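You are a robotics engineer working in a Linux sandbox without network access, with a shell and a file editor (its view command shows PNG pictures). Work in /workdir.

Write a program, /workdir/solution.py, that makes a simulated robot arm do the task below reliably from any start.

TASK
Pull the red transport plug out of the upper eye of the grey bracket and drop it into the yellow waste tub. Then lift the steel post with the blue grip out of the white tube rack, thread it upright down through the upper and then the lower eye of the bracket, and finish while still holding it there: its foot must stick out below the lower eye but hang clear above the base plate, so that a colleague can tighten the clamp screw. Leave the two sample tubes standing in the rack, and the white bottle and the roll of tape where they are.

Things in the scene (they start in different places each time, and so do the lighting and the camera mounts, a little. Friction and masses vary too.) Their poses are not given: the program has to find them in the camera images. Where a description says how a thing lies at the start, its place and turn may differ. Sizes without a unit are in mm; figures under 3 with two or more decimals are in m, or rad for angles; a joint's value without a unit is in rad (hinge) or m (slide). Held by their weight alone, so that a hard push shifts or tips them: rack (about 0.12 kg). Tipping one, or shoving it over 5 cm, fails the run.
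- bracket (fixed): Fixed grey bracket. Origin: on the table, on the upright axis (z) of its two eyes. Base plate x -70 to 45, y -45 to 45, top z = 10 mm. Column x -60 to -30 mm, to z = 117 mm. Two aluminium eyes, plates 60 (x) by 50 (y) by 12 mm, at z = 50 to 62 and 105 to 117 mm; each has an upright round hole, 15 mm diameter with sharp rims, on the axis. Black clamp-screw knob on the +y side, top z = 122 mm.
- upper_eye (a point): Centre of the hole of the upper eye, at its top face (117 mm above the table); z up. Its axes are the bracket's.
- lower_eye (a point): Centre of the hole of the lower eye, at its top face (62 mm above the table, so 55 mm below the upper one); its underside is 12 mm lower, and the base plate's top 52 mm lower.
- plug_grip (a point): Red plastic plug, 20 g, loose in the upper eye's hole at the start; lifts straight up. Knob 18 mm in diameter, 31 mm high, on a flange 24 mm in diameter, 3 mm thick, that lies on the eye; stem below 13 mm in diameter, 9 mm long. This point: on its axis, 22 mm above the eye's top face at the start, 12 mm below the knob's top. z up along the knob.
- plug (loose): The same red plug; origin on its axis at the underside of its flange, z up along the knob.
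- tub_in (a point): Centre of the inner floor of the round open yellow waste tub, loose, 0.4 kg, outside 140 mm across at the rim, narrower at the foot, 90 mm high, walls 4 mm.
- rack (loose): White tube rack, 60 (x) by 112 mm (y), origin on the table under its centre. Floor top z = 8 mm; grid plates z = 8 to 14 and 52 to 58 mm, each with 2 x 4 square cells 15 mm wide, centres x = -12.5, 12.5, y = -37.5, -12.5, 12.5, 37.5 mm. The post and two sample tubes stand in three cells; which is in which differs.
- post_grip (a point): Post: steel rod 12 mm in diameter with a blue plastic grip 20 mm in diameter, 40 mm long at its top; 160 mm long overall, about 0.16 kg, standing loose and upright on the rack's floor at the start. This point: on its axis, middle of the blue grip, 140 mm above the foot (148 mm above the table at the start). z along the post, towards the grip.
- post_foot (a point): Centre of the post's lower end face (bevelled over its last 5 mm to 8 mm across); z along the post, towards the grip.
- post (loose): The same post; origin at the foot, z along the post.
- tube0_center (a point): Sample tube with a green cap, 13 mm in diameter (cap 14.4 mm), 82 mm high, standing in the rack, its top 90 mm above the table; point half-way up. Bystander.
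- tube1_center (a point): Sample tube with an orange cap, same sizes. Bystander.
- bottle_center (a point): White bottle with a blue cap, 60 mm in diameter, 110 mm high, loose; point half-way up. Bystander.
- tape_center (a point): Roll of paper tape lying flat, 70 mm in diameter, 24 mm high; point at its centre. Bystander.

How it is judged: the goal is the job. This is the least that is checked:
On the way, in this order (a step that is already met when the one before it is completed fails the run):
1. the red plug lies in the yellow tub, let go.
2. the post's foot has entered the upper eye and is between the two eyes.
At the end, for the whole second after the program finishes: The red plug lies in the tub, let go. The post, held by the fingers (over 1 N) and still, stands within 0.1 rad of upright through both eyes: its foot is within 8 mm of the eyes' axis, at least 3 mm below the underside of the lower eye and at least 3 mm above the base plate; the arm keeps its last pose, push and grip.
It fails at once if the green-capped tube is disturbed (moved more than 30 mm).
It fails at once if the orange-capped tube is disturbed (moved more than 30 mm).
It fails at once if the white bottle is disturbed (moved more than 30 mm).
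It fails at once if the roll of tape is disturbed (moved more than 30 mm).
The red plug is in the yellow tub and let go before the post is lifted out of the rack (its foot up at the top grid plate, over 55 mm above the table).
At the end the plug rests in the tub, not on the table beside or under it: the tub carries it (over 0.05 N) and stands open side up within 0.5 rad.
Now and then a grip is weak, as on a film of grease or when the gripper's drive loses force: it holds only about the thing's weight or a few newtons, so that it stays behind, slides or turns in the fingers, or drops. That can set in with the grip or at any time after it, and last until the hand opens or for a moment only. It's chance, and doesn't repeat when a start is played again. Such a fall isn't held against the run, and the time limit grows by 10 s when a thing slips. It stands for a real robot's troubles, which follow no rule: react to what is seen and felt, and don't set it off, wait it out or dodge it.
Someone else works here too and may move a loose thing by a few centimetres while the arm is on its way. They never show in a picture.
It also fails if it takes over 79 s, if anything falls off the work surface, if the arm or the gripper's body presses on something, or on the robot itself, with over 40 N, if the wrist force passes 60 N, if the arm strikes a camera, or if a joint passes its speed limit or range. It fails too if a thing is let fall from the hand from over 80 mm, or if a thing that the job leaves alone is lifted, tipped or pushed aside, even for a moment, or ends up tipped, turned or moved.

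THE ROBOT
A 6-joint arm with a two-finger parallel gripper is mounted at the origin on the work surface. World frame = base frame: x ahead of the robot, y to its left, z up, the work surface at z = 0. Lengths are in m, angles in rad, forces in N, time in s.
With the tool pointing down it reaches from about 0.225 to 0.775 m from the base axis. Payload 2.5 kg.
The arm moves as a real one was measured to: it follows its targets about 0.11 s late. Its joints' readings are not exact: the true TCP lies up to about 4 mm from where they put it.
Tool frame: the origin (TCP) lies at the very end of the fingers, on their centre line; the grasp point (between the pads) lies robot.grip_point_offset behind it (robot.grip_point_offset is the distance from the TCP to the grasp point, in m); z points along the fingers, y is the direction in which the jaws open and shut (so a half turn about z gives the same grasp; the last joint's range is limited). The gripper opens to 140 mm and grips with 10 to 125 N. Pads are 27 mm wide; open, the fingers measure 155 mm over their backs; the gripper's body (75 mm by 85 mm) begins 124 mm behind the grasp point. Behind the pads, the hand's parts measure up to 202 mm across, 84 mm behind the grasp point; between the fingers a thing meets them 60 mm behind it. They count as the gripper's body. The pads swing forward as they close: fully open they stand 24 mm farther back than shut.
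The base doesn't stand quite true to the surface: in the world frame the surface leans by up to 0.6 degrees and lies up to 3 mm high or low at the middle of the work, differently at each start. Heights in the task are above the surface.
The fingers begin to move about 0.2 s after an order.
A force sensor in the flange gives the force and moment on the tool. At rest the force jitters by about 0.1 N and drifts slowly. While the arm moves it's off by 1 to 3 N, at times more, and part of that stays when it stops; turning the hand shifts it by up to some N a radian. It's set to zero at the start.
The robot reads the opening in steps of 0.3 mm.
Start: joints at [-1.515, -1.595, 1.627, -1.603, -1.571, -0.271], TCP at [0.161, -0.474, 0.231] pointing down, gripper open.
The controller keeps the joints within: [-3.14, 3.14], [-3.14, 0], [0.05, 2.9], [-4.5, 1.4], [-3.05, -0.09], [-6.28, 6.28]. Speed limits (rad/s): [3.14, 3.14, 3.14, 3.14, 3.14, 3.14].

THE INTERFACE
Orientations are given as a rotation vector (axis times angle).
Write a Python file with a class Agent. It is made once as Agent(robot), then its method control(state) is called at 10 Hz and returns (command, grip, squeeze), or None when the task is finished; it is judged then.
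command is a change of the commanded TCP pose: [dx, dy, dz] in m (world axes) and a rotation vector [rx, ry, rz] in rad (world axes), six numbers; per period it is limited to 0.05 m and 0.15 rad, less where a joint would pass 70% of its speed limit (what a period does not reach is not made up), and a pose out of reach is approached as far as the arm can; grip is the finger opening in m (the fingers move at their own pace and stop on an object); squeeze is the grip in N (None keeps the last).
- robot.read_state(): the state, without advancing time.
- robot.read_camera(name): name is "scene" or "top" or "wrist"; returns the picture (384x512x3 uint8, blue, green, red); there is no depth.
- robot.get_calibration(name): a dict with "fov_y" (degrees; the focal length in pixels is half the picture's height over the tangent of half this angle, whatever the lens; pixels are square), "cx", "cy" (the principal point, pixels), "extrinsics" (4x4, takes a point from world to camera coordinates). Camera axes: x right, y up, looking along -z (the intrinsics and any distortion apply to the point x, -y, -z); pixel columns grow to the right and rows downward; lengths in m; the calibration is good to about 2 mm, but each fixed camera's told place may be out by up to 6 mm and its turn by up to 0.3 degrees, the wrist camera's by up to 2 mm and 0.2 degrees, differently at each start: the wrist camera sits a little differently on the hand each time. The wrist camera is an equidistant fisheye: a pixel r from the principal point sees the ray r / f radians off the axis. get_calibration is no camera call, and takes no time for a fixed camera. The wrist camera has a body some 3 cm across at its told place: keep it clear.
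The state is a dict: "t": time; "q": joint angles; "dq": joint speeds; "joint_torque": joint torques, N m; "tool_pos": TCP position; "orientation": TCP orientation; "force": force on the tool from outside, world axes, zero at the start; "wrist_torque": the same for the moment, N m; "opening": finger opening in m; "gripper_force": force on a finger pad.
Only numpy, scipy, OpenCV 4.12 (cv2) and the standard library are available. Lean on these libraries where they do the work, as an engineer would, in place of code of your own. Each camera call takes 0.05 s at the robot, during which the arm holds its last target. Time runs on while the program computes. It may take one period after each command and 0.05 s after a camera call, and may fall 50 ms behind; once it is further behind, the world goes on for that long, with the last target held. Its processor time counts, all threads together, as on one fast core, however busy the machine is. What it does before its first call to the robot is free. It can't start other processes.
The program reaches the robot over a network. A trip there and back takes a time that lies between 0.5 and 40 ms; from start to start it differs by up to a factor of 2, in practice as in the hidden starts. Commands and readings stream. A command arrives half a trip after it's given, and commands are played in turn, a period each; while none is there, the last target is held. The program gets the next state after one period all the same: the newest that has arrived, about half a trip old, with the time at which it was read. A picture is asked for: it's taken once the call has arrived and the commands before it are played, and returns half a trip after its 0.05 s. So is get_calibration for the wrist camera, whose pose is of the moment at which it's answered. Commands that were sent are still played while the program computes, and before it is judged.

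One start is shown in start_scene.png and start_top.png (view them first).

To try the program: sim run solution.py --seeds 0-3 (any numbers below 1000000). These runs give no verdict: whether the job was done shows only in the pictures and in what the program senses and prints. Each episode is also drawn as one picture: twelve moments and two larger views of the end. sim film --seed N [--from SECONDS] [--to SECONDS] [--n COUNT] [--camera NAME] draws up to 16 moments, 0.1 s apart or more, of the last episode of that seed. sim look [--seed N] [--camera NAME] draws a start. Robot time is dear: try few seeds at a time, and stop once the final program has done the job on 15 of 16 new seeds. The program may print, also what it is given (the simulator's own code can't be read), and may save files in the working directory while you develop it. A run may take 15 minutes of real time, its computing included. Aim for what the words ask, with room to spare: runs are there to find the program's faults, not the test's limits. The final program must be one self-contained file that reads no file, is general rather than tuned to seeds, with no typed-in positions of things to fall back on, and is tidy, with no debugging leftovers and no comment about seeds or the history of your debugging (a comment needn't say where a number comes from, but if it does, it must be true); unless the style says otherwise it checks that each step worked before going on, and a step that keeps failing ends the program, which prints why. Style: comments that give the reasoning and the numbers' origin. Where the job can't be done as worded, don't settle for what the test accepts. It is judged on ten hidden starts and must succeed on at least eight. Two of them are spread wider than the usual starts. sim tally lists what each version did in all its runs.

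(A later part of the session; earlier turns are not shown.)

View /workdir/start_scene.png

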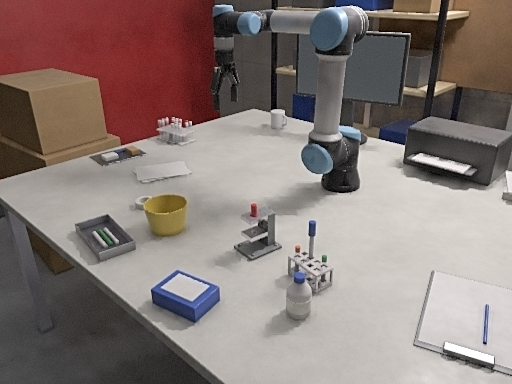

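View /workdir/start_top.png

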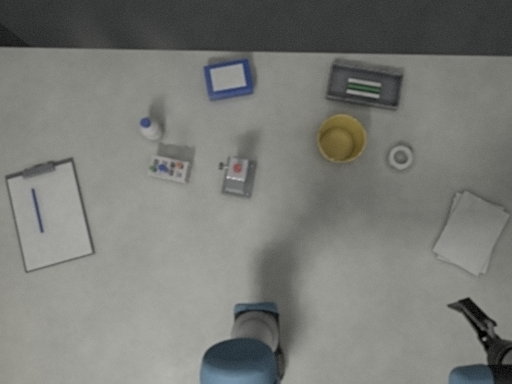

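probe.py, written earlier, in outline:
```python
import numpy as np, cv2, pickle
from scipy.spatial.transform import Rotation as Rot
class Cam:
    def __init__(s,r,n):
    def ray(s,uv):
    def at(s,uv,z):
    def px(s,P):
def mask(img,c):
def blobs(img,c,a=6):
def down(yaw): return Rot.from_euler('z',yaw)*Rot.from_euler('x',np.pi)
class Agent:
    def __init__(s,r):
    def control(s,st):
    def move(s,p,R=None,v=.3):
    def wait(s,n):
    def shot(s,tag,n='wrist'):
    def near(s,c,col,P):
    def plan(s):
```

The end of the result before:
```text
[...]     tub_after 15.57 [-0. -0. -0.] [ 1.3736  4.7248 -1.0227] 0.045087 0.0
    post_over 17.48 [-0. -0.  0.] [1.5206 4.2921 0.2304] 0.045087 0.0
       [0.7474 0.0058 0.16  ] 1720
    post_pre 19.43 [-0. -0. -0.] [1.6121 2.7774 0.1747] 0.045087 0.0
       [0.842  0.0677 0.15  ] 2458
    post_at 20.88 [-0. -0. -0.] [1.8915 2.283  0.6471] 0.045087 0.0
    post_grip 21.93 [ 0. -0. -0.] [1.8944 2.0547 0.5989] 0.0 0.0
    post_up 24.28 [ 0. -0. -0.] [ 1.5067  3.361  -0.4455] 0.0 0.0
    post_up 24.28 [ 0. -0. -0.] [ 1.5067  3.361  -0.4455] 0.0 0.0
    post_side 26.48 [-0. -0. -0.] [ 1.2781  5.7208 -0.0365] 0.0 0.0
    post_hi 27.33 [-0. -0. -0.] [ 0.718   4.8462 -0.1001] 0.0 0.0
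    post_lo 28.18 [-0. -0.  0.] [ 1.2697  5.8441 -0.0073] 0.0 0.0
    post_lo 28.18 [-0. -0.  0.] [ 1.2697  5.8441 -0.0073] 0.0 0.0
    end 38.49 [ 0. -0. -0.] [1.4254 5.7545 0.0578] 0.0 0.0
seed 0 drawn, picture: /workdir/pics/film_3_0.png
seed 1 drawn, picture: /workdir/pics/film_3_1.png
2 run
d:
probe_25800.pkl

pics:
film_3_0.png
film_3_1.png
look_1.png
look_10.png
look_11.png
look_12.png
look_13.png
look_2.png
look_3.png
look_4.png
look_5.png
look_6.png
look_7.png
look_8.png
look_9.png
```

```bash
cd /workdir; cat > grab.py <<'E'
import pickle,glob
class Agent:
    def __init__(s,r): s.r=r
    def control(s,st):
        d={n:(s.r.read_camera(n),s.r.get_calibration(n)) for n in ['top','scene','wrist']}; d['st']=st
        pickle.dump(d,open('/workdir/d/start_%.6f.pkl'%d['top'][1]['extrinsics'][0,3],'wb')); print('%.6f'%d['top'][1]['extrinsics'][0,3])
E
sim run grab.py --seeds 0-15 > g.txt; python3 - <<'E'
import re,os,pickle,cv2,numpy as np
t=open('g.txt').read()
for s,i in re.findall(r'seed (\d+): ran.*?printed:\s+(\S+)',t,re.S): os.rename(f'd/start_{i}.pkl',f'd/start{s}.pkl')
log,sh=pickle.load(open('d/probe_25800.pkl','rb'))
I=[cv2.putText(s[2].copy(),s[0],(5,20),0,.6,(0,255,255),1) for s in sh[3:15]]
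cv2.imwrite('m.png',np.vstack([np.hstack(I[k*4:k*4+4]) for k in range(3)]))
I=[cv2.resize(pickle.load(open(f'd/start{s}.pkl','rb'))['top'][0][70:250,70:440],None,fx=1.4,fy=1.4) for s in range(16)]
cv2.imwrite('m2.png',np.vstack([np.hstack(I[k*4:k*4+4]) for k in range(4)]))
E
```

View /workdir/m.png

View /workdir/m2.png

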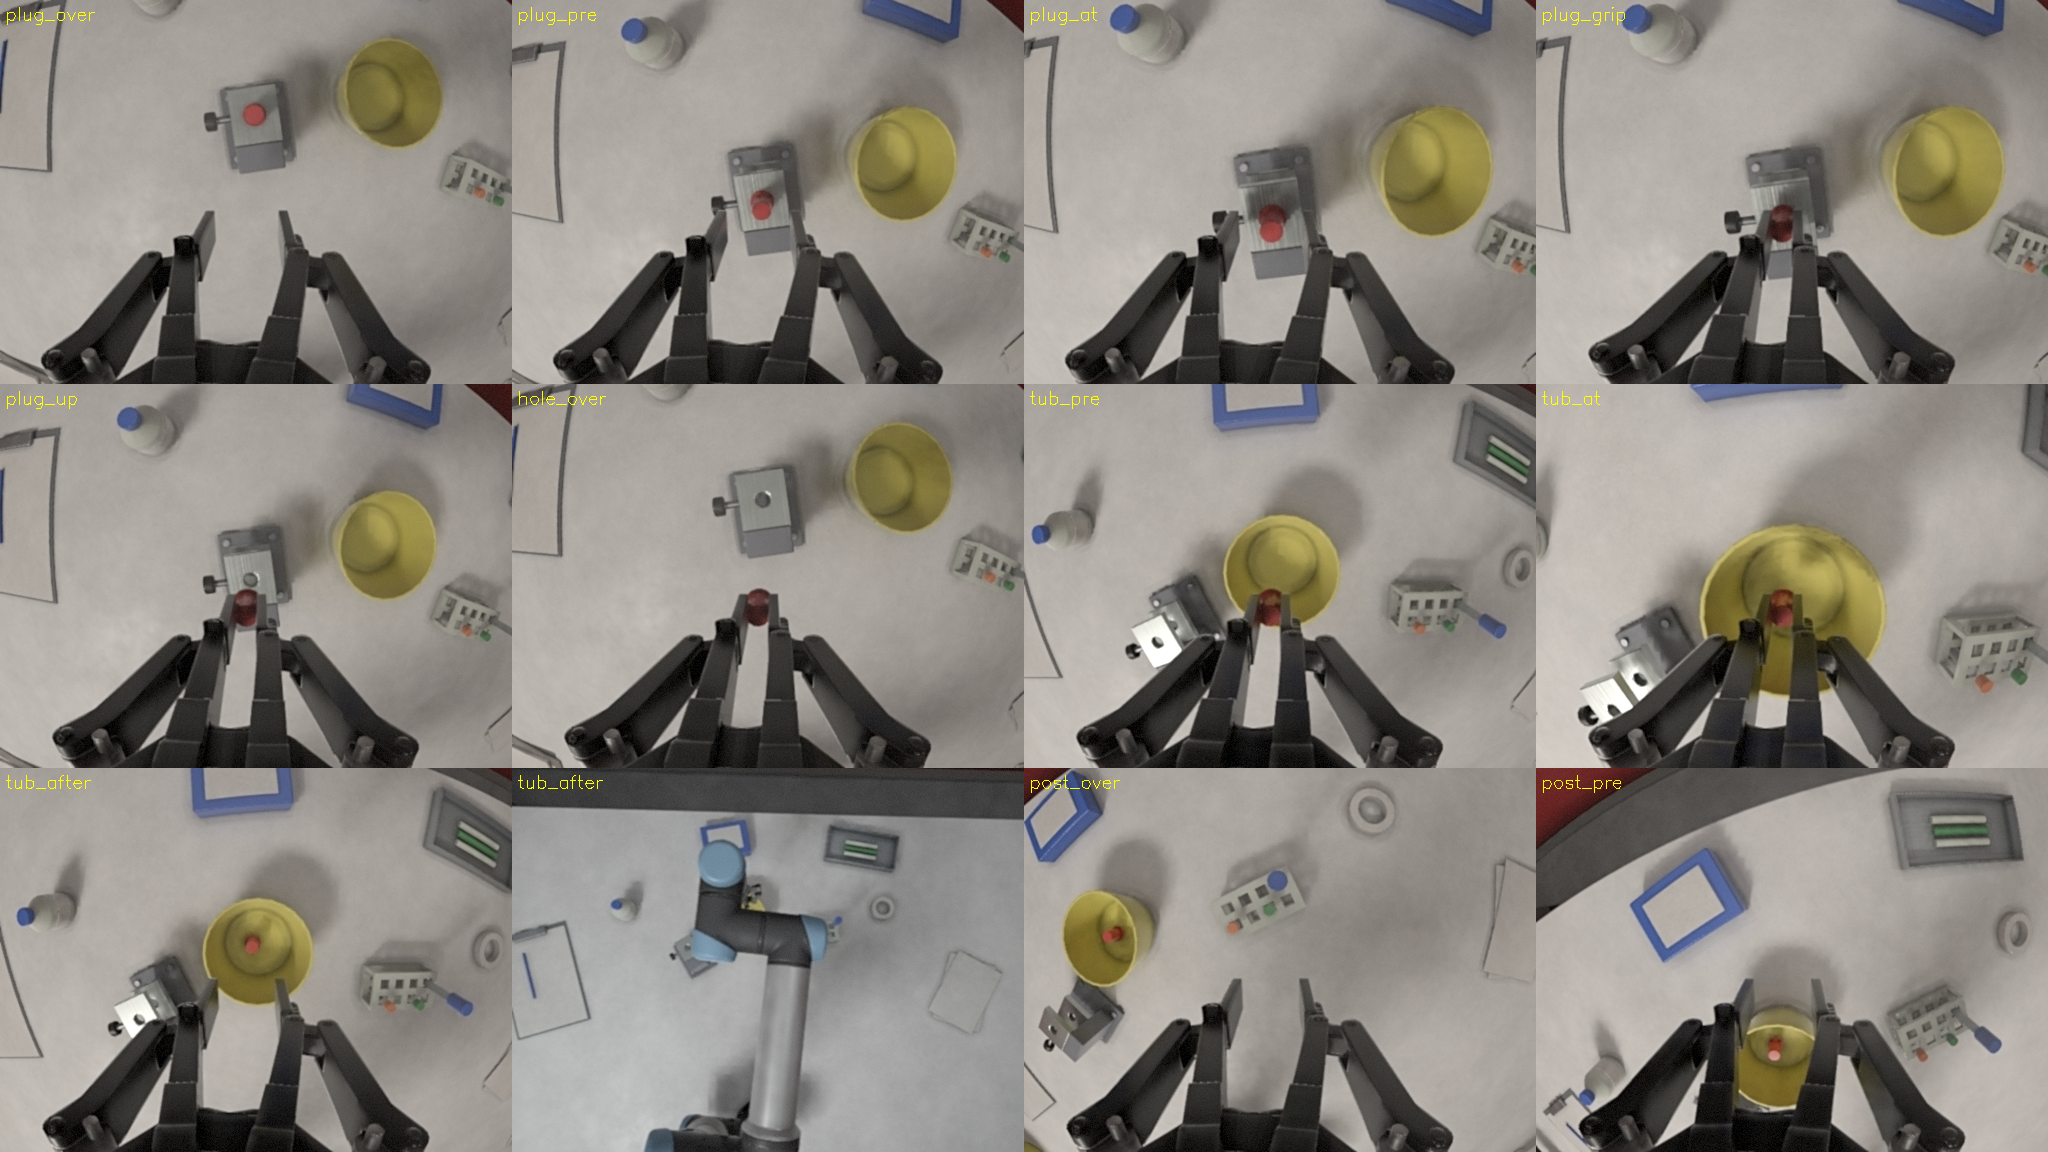

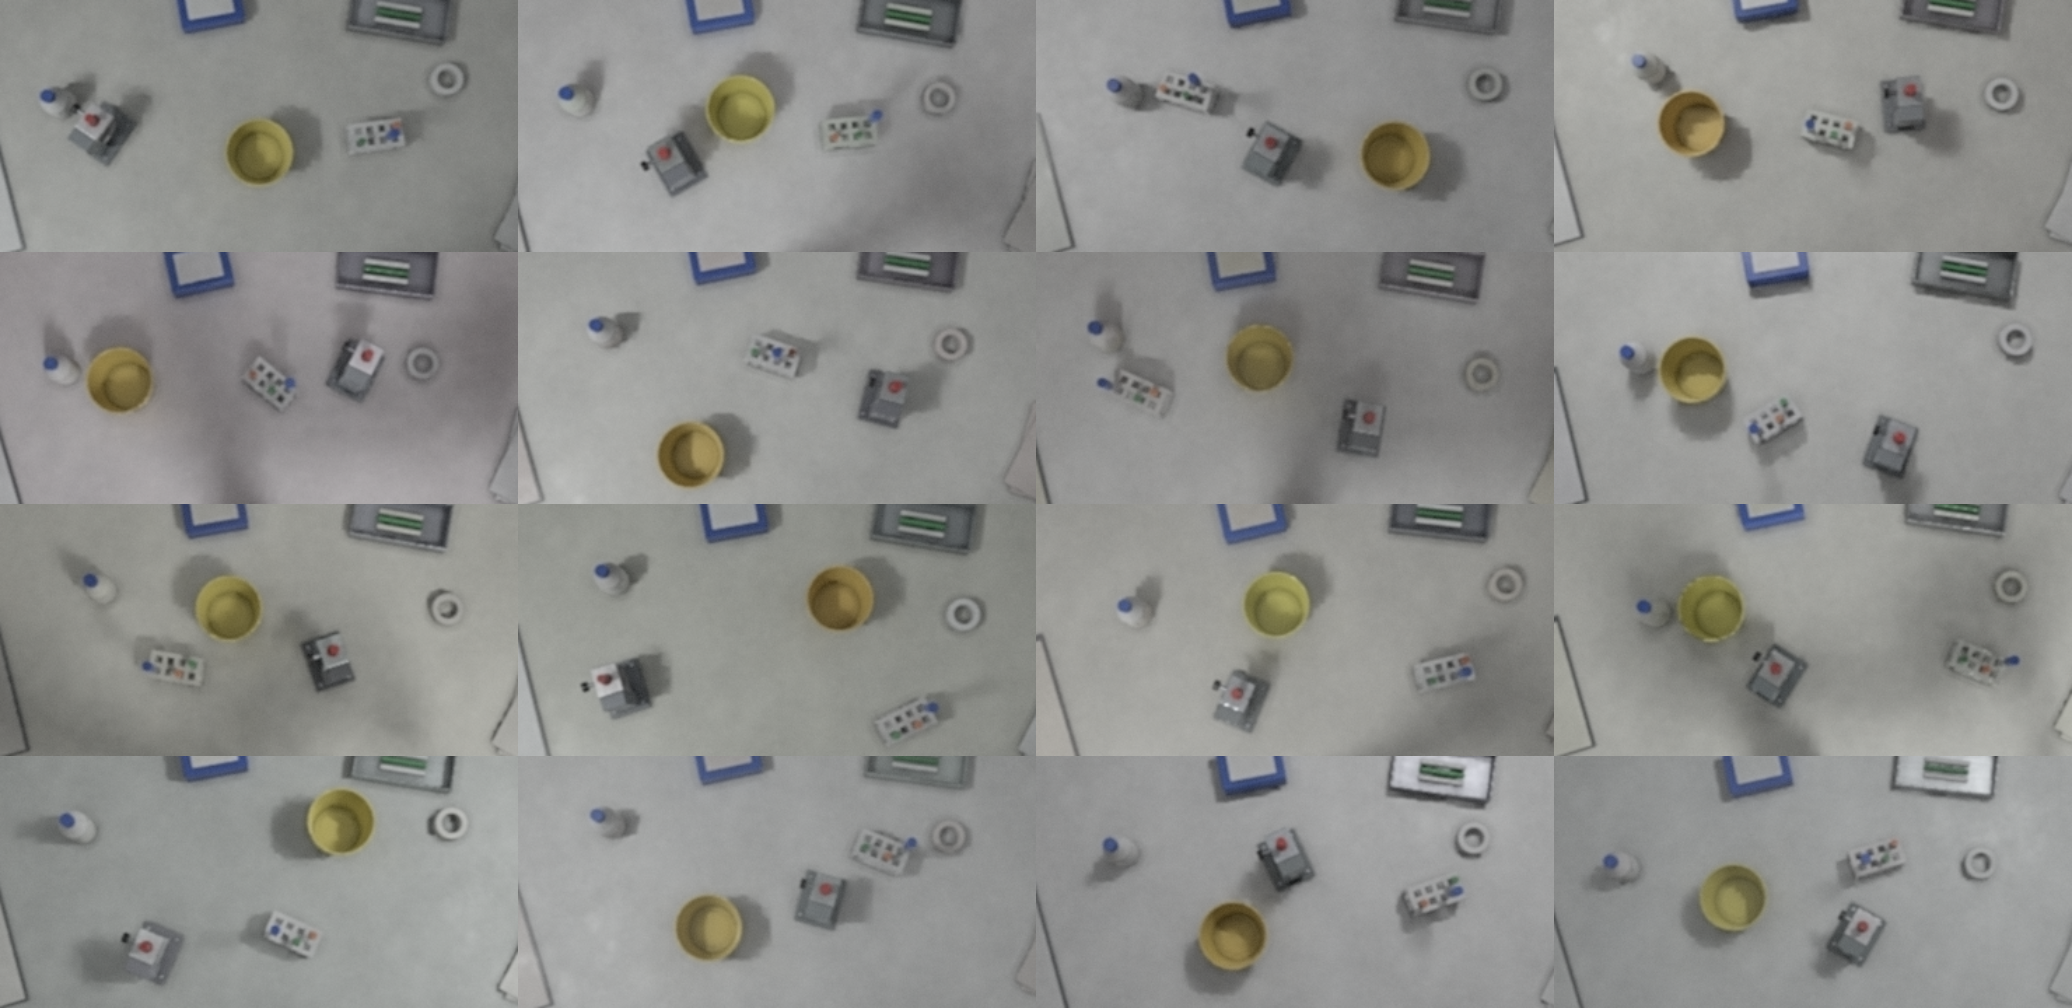

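```bash
cd /workdir; cat > a.py <<'E'
import pickle,cv2,numpy as np
from probe import *
class R:
    def __init__(s,i,c): s.i=i;s.c=c
    def read_camera(s,n): return s.i
    def get_calibration(s,n): return s.c
def cam(n,i,c): return Cam(R(i,c),n)
def cit(c,st):
    Rt=Rot.from_rotvec(st['orientation']).as_matrix(); return Rt.T@(c.o-st['tool_pos']), Rot.from_matrix(c.R@Rt).as_rotvec()
log,sh=pickle.load(open('d/probe_25800.pkl','rb'))
for tag,n,i,c,st in sh:
    if n=='wrist': a,b=cit(cam(n,i,c),st); print(tag,a*1000,b)
def chroma(img):
    f=img.astype(np.float32); f=f/np.median(f[150:].reshape(-1,3),0); b,g,r=cv2.split(f); m=f.max(2)+.15
    return {'r':(r-np.maximum(g,b)-np.maximum(g-b,0))/m,'b':(b-np.maximum(g,r))/m,'y':(np.minimum(r,g)-b)/m}
def bl(img,c,th):
    ch=chroma(img)[c]; n,l,st,ce=cv2.connectedComponentsWithStats((ch>th).astype(np.uint8))
    return [(ce[i],st[i,4],ch[l==i].max()) for i in range(1,n) if st[i,4]>4]
for s in range(16):
    d=pickle.load(open(f'd/start{s}.pkl','rb')); T=cam('top',*d['top']); S=cam('scene',*d['scene']); print(s,cit(cam('wrist',*d['wrist']),d['st'])[0]*1000)
    for col,z in [('r',.138),('b',.15)]:
        sb=bl(S.img,col,.15)
        for b,a,m in bl(T.img,col,.15):
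            P=T.at(b,z); q=min(sb,key=lambda q:np.linalg.norm(q[0]-S.px(P)))
            if a<150 and np.linalg.norm(q[0]-S.px(P))<30: print('   ',col,P,a,round(m,2),'|',q[0]-S.px(P),q[1],round(q[2],2))
I=[cv2.resize(s[2][80:272,160:352],None,fx=3,fy=3,interpolation=cv2.INTER_CUBIC) for s in sh if s[0] in('plug_over','plug_pre','plug_grip','plug_up','hole_over','post_over')]
cv2.imwrite('m.png',np.vstack([np.hstack(I[:3]),np.hstack(I[3:])]))
for st,p,r,g in log[40:100]: print(round(st['t'],2),(st['tool_pos']-p)*1000,st['force'],st['wrist_torque'],g,round(st['opening'],4),round(st['gripper_force'],1))
E
python3 a.py
```

View /workdir/m.png

```text
start [  85.3658   10.0565 -223.7076] [ 0.2004  0.2006 -1.5611]
plug_over [  85.3647   10.0577 -223.7066] [ 0.2004  0.2006 -1.5611]
plug_pre [  85.3648   10.0553 -223.7084] [ 0.2004  0.2006 -1.5611]
plug_at [  85.3654   10.0555 -223.702 ] [ 0.2004  0.2006 -1.5611]
plug_grip [  85.3659   10.0611 -223.7069] [ 0.2004  0.2006 -1.5611]
plug_up [  85.3669   10.0559 -223.7062] [ 0.2004  0.2006 -1.5611]
hole_over [  85.3667   10.0551 -223.7042] [ 0.2004  0.2006 -1.5611]
tub_pre [  85.3649   10.0572 -223.7052] [ 0.2004  0.2006 -1.5611]
tub_at [  85.3667   10.0558 -223.7129] [ 0.2004  0.2006 -1.5611]
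tub_after [  85.3663   10.0557 -223.7079] [ 0.2004  0.2006 -1.5611]
post_over [  85.3664   10.0551 -223.7041] [ 0.2004  0.2006 -1.5611]
post_pre [  85.3647   10.055  -223.7098] [ 0.2004  0.2006 -1.5611]
post_at [  85.3643   10.0573 -223.7064] [ 0.2004  0.2006 -1.5611]
post_grip [  85.3642   10.0574 -223.7068] [ 0.2004  0.2006 -1.5611]
post_up [  85.3668   10.056  -223.7096] [ 0.2004  0.2006 -1.5611]
post_side [  85.3645   10.0559 -223.7061] [ 0.2004  0.2006 -1.5611]
post_hi [  85.365    10.0553 -223.7081] [ 0.2004  0.2006 -1.5611]
post_lo [  85.3666   10.0625 -223.7097] [ 0.2004  0.2006 -1.5611]
end [  85.3684   10.0564 -223.7104] [ 0.2004  0.2006 -1.5611]
0 [  85.3657   10.0578 -223.7086]
    r [0.5725 0.3382 0.138 ] 59 0.36 | [ 0.4135 -1.3138] 110 0.38
    b [0.6177 0.423  0.15  ] 79 0.36 | [ 2.7581 16.7912] 113 0.34
    b [ 0.548  -0.2586  0.15  ] 55 0.33 | [ 0.4734 -0.5219] 63 0.28
1 [  85.3658   10.0565 -223.7076]
    r [0.5073 0.2157 0.138 ] 71 0.42 | [-3.567  5.055] 113 0.5
    b [0.6186 0.4036 0.15  ] 77 0.36 | [-1.884  24.1889] 119 0.36
    b [ 0.5863 -0.1939  0.15  ] 47 0.29 | [-2.6725  2.3053] 70 0.31
2 [  85.3671   10.0547 -223.7057]
    r [0.5207 0.0756 0.138 ] 56 0.38 | [2.3446 2.5058] 91 0.44
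    b [0.645  0.2266 0.15  ] 37 0.28 | [ 2.4861 -0.9802] 126 0.34
    b [0.6329 0.3829 0.15  ] 61 0.25 | [ 4.0994 20.2495] 122 0.38
3 [  85.3663   10.0561 -223.7081]
    r [ 0.6181 -0.1944  0.138 ] 65 0.39 | [-0.1494  4.3777] 115 0.47
    b [0.6655 0.3461 0.15  ] 39 0.19 | [ 2.5281 23.5213] 100 0.39
    b [0.5454 0.0048 0.15  ] 29 0.29 | [1.165  1.7899] 82 0.34
4 [  85.3653   10.057  -223.7075]
    r [ 0.6194 -0.2247  0.138 ] 50 0.34 | [-1.3801 -0.6474] 76 0.37
    b [0.6187 0.4043 0.15  ] 71 0.31 | [ 2.1967 20.9542] 35 0.24
    b [ 0.5664 -0.0673  0.15  ] 35 0.27 | [-0.1903 -3.0887] 51 0.24
5 [  85.367    10.0559 -223.7064]
    r [ 0.5378 -0.2425  0.138 ] 69 0.4 | [-2.811   1.3047] 71 0.46
    b [0.6636 0.3533 0.15  ] 72 0.35 | [ 0.4163 19.3563] 118 0.38
    b [ 0.6056 -0.0064  0.15  ] 36 0.3 | [-1.4277 -0.4988] 82 0.4
6 [  85.3659   10.0566 -223.7079]
    r [ 0.5016 -0.1492  0.138 ] 49 0.3 | [-2.0937  1.6685] 62 0.33
    b [0.6648 0.3862 0.15  ] 70 0.31 | [-0.8166 20.6261] 103 0.25
    b [0.5561 0.3644 0.15  ] 38 0.28 | [-2.9102 -1.2051] 78 0.22
7 [  85.3652   10.058  -223.7073]
    r [ 0.4503 -0.1487  0.138 ] 61 0.41 | [1.53   2.0874] 86 0.41
    b [0.6029 0.3912 0.15  ] 77 0.35 | [ 3.8222 19.6894] 130 0.4
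    b [0.4594 0.1338 0.15  ] 40 0.31 | [ 1.7571 -0.8445] 93 0.33
8 [  85.3673   10.0545 -223.7059]
    r [ 0.5252 -0.1404  0.138 ] 51 0.38 | [-1.7063  1.5771] 28 0.21
    b [0.6533 0.3473 0.15  ] 70 0.36 | [ 0.1547 22.6092] 74 0.24
    b [0.4839 0.227  0.15  ] 36 0.31 | [-1.2456  1.5534] 67 0.24
9 [  85.3658   10.0559 -223.705 ]
    r [0.4763 0.3583 0.138 ] 37 0.27 | [1.7723 2.6294] 112 0.43
    b [0.6901 0.3674 0.15  ] 73 0.34 | [ 3.176  22.4797] 128 0.39
    b [ 0.4315 -0.282   0.15  ] 50 0.29 | [1.8184 0.8079] 56 0.33
10 [  85.3656   10.0576 -223.7076]
    r [0.4423 0.1466 0.138 ] 45 0.31 | [0.6331 2.0515] 73 0.34
    b [0.6243 0.3658 0.15  ] 66 0.3 | [ 1.4736 21.557 ] 102 0.32
    b [ 0.4697 -0.3005  0.15  ] 43 0.28 | [0.6713 1.6907] 43 0.22
11 [  85.365    10.0548 -223.703 ]
    r [0.4623 0.0975 0.138 ] 54 0.38 | [-3.4454  3.4294] 58 0.45
    b [0.5857 0.3586 0.15  ] 76 0.36 | [-1.6904 22.5441] 85 0.36
    b [ 0.4755 -0.3699  0.15  ] 43 0.31 | [-3.0099  1.1154] 42 0.35
12 [  85.3669   10.0555 -223.7078]
    r [0.4198 0.2396 0.138 ] 56 0.38 | [-1.5225  3.6477] 88 0.44
    b [0.6635 0.3957 0.15  ] 79 0.34 | [-0.9154 22.6561] 120 0.38
    b [ 0.4547 -0.012   0.15  ] 30 0.3 | [-1.1109 -2.7772] 6 0.17
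13 [  85.3662   10.0553 -223.7045]
    r [ 0.5424 -0.0794  0.138 ] 54 0.36 | [1.6105 0.6623] 93 0.51
    b [0.6955 0.371  0.15  ] 57 0.25 | [ 3.0977 19.2438] 123 0.38
    b [ 0.6292 -0.2484  0.15  ] 34 0.26 | [ 2.945  -0.8098] 73 0.36
14 [  85.3659   10.0573 -223.707 ]
    r [0.6517 0.0544 0.138 ] 53 0.38 | [-1.1146  3.3083] 87 0.32
    b [0.6451 0.3884 0.15  ] 72 0.29 | [ 0.2741 22.2851] 105 0.27
    b [ 0.5585 -0.2863  0.15  ] 35 0.26 | [0.5973 1.8211] 51 0.25
15 [  85.367    10.0557 -223.7091]
    r [ 0.4844 -0.0944  0.138 ] 43 0.3 | [1.5292 4.8221] 68 0.45
    b [0.6258 0.4022 0.15  ] 70 0.3 | [ 3.7474 23.3504] 129 0.38
    b [ 0.6185 -0.1041  0.15  ] 36 0.25 | [3.1638 3.0542] 79 0.37
4.15 [-8.4907 -3.0725  2.0794] [ 0.4601  5.8547 -0.3612] [0.0136 0.0181 0.1019] 0.05 0.0498 0.0
4.31 [-26.9489  -9.734    6.6959] [ 0.0196  5.3654 -0.1292] [-0.0213  0.1451  0.0996] 0.05 0.0498 0.0
4.41 [-41.745  -15.1126  10.6681] [-1.3828  5.2208  1.6497] [-0.0512  0.2053  0.0916] 0.05 0.0498 0.0
4.51 [-43.3634 -15.7898  11.2667] [-0.1342  5.6064  0.2982] [-0.0154  0.1109  0.0807] 0.05 0.0498 0.0
4.61 [-29.6194 -10.8598   7.7399] [1.3966 5.2117 1.0958] [ 0.0239 -0.0408  0.0912] 0.05 0.0498 0.0
4.71 [-11.2869  -4.2078   2.7802] [ 2.7407  4.6737 -1.184 ] [ 0.0723 -0.1653  0.0922] 0.05 0.0498 0.0
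4.81 [-2.3127 -0.9049  0.2358] [1.8656 6.1188 0.2133] [ 0.0739 -0.1442  0.0829] 0.05 0.0498 0.0
4.91 [-0.3599 -0.1489 -0.1322] [0.6942 5.2857 0.4437] [ 0.025  -0.0306  0.0868] 0.05 0.0498 0.0
5.01 [-0.0591 -0.0194 -0.0712] [0.4354 5.2734 0.3782] [ 0.015  -0.0117  0.0788] 0.05 0.0498 0.0
5.11 [-0.0118  0.0007  2.1304] [0.8227 4.8874 0.6671] [ 0.0086 -0.0035  0.0781] 0.05 0.0498 0.0
5.26 [0.0487 0.0056 7.4125] [0.5281 5.6751 0.645 ] [ 0.0199 -0.0044  0.0862] 0.05 0.0498 0.0
5.36 [ 0.0681  0.0085 12.951 ] [0.5965 4.9801 0.8923] [0.0099 0.0121 0.0738] 0.05 0.0498 0.0
5.46 [ 0.1285  0.0175 16.7577] [0.6518 5.2013 0.7577] [ 0.0092 -0.0055  0.0854] 0.05 0.0498 0.0
5.56 [ 0.1087  0.021  18.196 ] [1.8693 5.484  0.8404] [0.0146 0.0067 0.1014] 0.05 0.0498 0.0
5.66 [ 0.0741  0.0159 17.2737] [0.6328 5.7021 0.2816] [0.0237 0.0053 0.1055] 0.05 0.0498 0.0
5.76 [ 0.0226  0.0017 13.9945] [0.6117 5.7019 0.0889] [0.0059 0.0012 0.0865] 0.05 0.0498 0.0
5.86 [-0.0453 -0.0085  8.3557] [ 0.7015  5.0748 -0.0908] [0.0138 0.0022 0.0804] 0.05 0.0498 0.0
5.96 [-0.1133 -0.0187  2.8993] [-0.0858  5.7798 -0.4254] [0.0132 0.0094 0.0893] 0.05 0.0498 0.0
6.06 [-0.0959 -0.0226  0.4944] [0.7    5.264  0.0453] [0.009  0.0137 0.0939] 0.05 0.0498 0.0
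6.16 [-0.04   -0.0077  0.0355] [0.8594 5.5726 0.1146] [0.0168 0.0036 0.0916] 0.05 0.0498 0.0
6.26 [-0.0095 -0.0031 -0.001 ] [0.2292 5.8279 0.0362] [0.0198 0.0093 0.0932] 0.05 0.0498 0.0
6.36 [0.0013 0.0026 0.0045] [0.5541 5.8047 0.1786] [ 0.016  -0.0035  0.0951] 0 0.0498 0.0
6.51 [ 0.0006 -0.0016  0.    ] [0.6208 5.6633 0.4024] [0.0096 0.0225 0.0965] 0 0.0498 0.0
6.61 [ 0.0006 -0.0016  0.    ] [0.394  5.7577 0.2614] [0.0212 0.0113 0.0962] 0 0.0498 0.0
6.71 [-0.0035 -0.0022 -0.0012] [0.2271 5.8039 0.3404] [0.0113 0.0164 0.0957] 0 0.0278 0.0
6.81 [0.0813 0.0063 0.1113] [0.5228 5.7496 1.4735] [-0.0194  0.0188  0.0903] 0 0.0163 21.3
6.91 [ 0.0789 -0.0006  0.1121] [0.3488 5.399  1.7843] [-0.0123  0.0196  0.1007] 0 0.0163 21.3
7.01 [0.0763 0.0055 0.1121] [0.4469 5.207  1.6601] [-0.0114  0.0269  0.0928] 0 0.0163 21.3
7.11 [ 0.0789 -0.0006  0.1121] [0.5003 5.7843 1.7739] [-0.0095  0.0192  0.0903] 0 0.0163 21.3
7.21 [ 0.0789 -0.0006  0.1121] [0.3785 5.2638 1.706 ] [-0.0032  0.013   0.096 ] 0 0.0163 21.3
7.31 [0.0763 0.0055 0.1121] [0.5064 5.7703 2.0371] [-0.0092  0.0232  0.1   ] 0 0.0163 21.3
7.41 [ 0.0763  0.0055 -1.5183] [0.4249 5.3376 1.7647] [-0.007   0.0142  0.0882] 0 0.0163 21.3
7.56 [-0.0406 -0.0185 -5.7641] [ 0.4602  5.267  -0.0882] [-0.009  -0.0067  0.0995] 0 0.0163 21.2
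7.66 [ -0.099   -0.0314 -10.6365] [ 0.2763  4.8523 -0.2214] [-0.0304 -0.0169  0.0901] 0 0.0163 21.2
7.76 [ -0.0945  -0.0265 -14.5664] [1.2397 4.5837 0.5267] [ 0.0156 -0.0008  0.0793] 0 0.0163 21.2
7.86 [ -0.0621  -0.011  -17.2443] [ 0.5836  5.4241 -0.9725] [0.021  0.0138 0.0878] 0 0.0163 21.2
7.96 [ -0.0211  -0.0049 -18.6509] [ 1.665   5.4836 -0.209 ] [0.0069 0.0009 0.0743] 0 0.0163 21.2
8.06 [  0.0159   0.0007 -18.7877] [-0.289   7.0747 -0.2477] [0.0155 0.0184 0.1023] 0 0.0163 21.2
8.16 [  0.0471   0.0053 -17.656 ] [ 1.9049  5.8836 -0.7224] [0.0114 0.0116 0.0982] 0 0.0163 21.2
8.26 [  0.0679   0.0084 -15.2505] [-0.05    5.1721 -0.4956] [0.0145 0.0186 0.0826] 0 0.0163 21.2
8.36 [  0.0787   0.0101 -11.5854] [ 0.252   4.8503 -0.4175] [0.0014 0.0165 0.079 ] 0 0.0163 21.2
8.46 [ 0.0846  0.0109 -6.637 ] [ 0.491   5.7044 -0.4517] [0.0206 0.0146 0.0893] 0 0.0163 21.2
8.56 [ 0.098   0.0129 -2.2647] [ 0.3612  5.5226 -0.1182] [0.0048 0.0106 0.0913] 0 0.0163 21.2
8.66 [ 0.0708  0.0089 -0.3881] [ 0.1895  5.6364 -0.3018] [0.0143 0.0135 0.0886] 0 0.0163 21.2
8.76 [ 0.0313  0.003  -0.0473] [ 0.5533  5.6874 -0.144 ] [0.0127 0.0061 0.0986] 0 0.0163 21.2
8.86 [-0.0078 -0.0029 -0.0265] [ 0.2237  5.5805 -0.4692] [0.0094 0.0124 0.0962] 0 0.0163 21.2
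8.96 [ 8.2495  3.4288 -0.0184] [ 0.1967  5.7863 -0.3827] [0.0064 0.0129 0.0919] 0 0.0163 21.2
9.12 [26.2523 10.8199 -0.1399] [1.1875 5.4089 0.127 ] [ 0.0603 -0.1232  0.0895] 0 0.0163 21.2
9.22 [40.7304 16.7769 -0.1518] [2.6204 6.4316 0.569 ] [ 0.0936 -0.1853  0.0981] 0 0.0163 21.2
9.32 [42.2961 17.3863  0.0122] [ 1.7421  6.2017 -0.3473] [ 0.0496 -0.0942  0.1017] 0 0.0163 21.2
9.42 [28.8413 11.8356  0.2213] [ 0.3515  5.9507 -0.7622] [-0.003   0.0637  0.0835] 0 0.0163 21.2
9.52 [10.9328  4.5048  0.3014] [-0.6923  5.6689  0.1623] [-0.0542  0.1874  0.0954] 0 0.0163 21.2
9.62 [2.169  0.9238 0.278 ] [-0.3467  5.7027  0.4472] [-0.0441  0.1527  0.0965] 0 0.0163 21.2
9.72 [0.3389 0.1453 0.1914] [1.2231 5.7855 0.2492] [0.0017 0.0267 0.0822] 0 0.0163 21.2
9.82 [0.0379 0.0173 0.0549] [0.8775 5.9221 0.3653] [0.0111 0.0067 0.0925] 0 0.0163 21.2
9.92 [-4.1241  2.4345  0.0015] [0.6192 5.5637 0.1556] [ 0.0215 -0.0115  0.0973] 0 0.0163 21.2
10.07 [-14.5877   8.6177   0.0217] [0.7362 6.1447 0.0498] [0.0469 0.0698 0.0957] 0 0.0163 21.2
10.17 [-26.6499  15.802    0.0773] [-0.0872  6.4286  1.1182] [0.0888 0.1245 0.0924] 0 0.0163 21.2
10.27 [-36.5007  21.7145   0.1853] [0.7898 5.1495 0.7935] [0.0741 0.1095 0.088 ] 0 0.0163 21.2
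10.37 [-43.286   25.8151   0.2449] [0.6189 5.3881 0.5389] [0.0696 0.0943 0.0952] 0 0.0163 21.2
```

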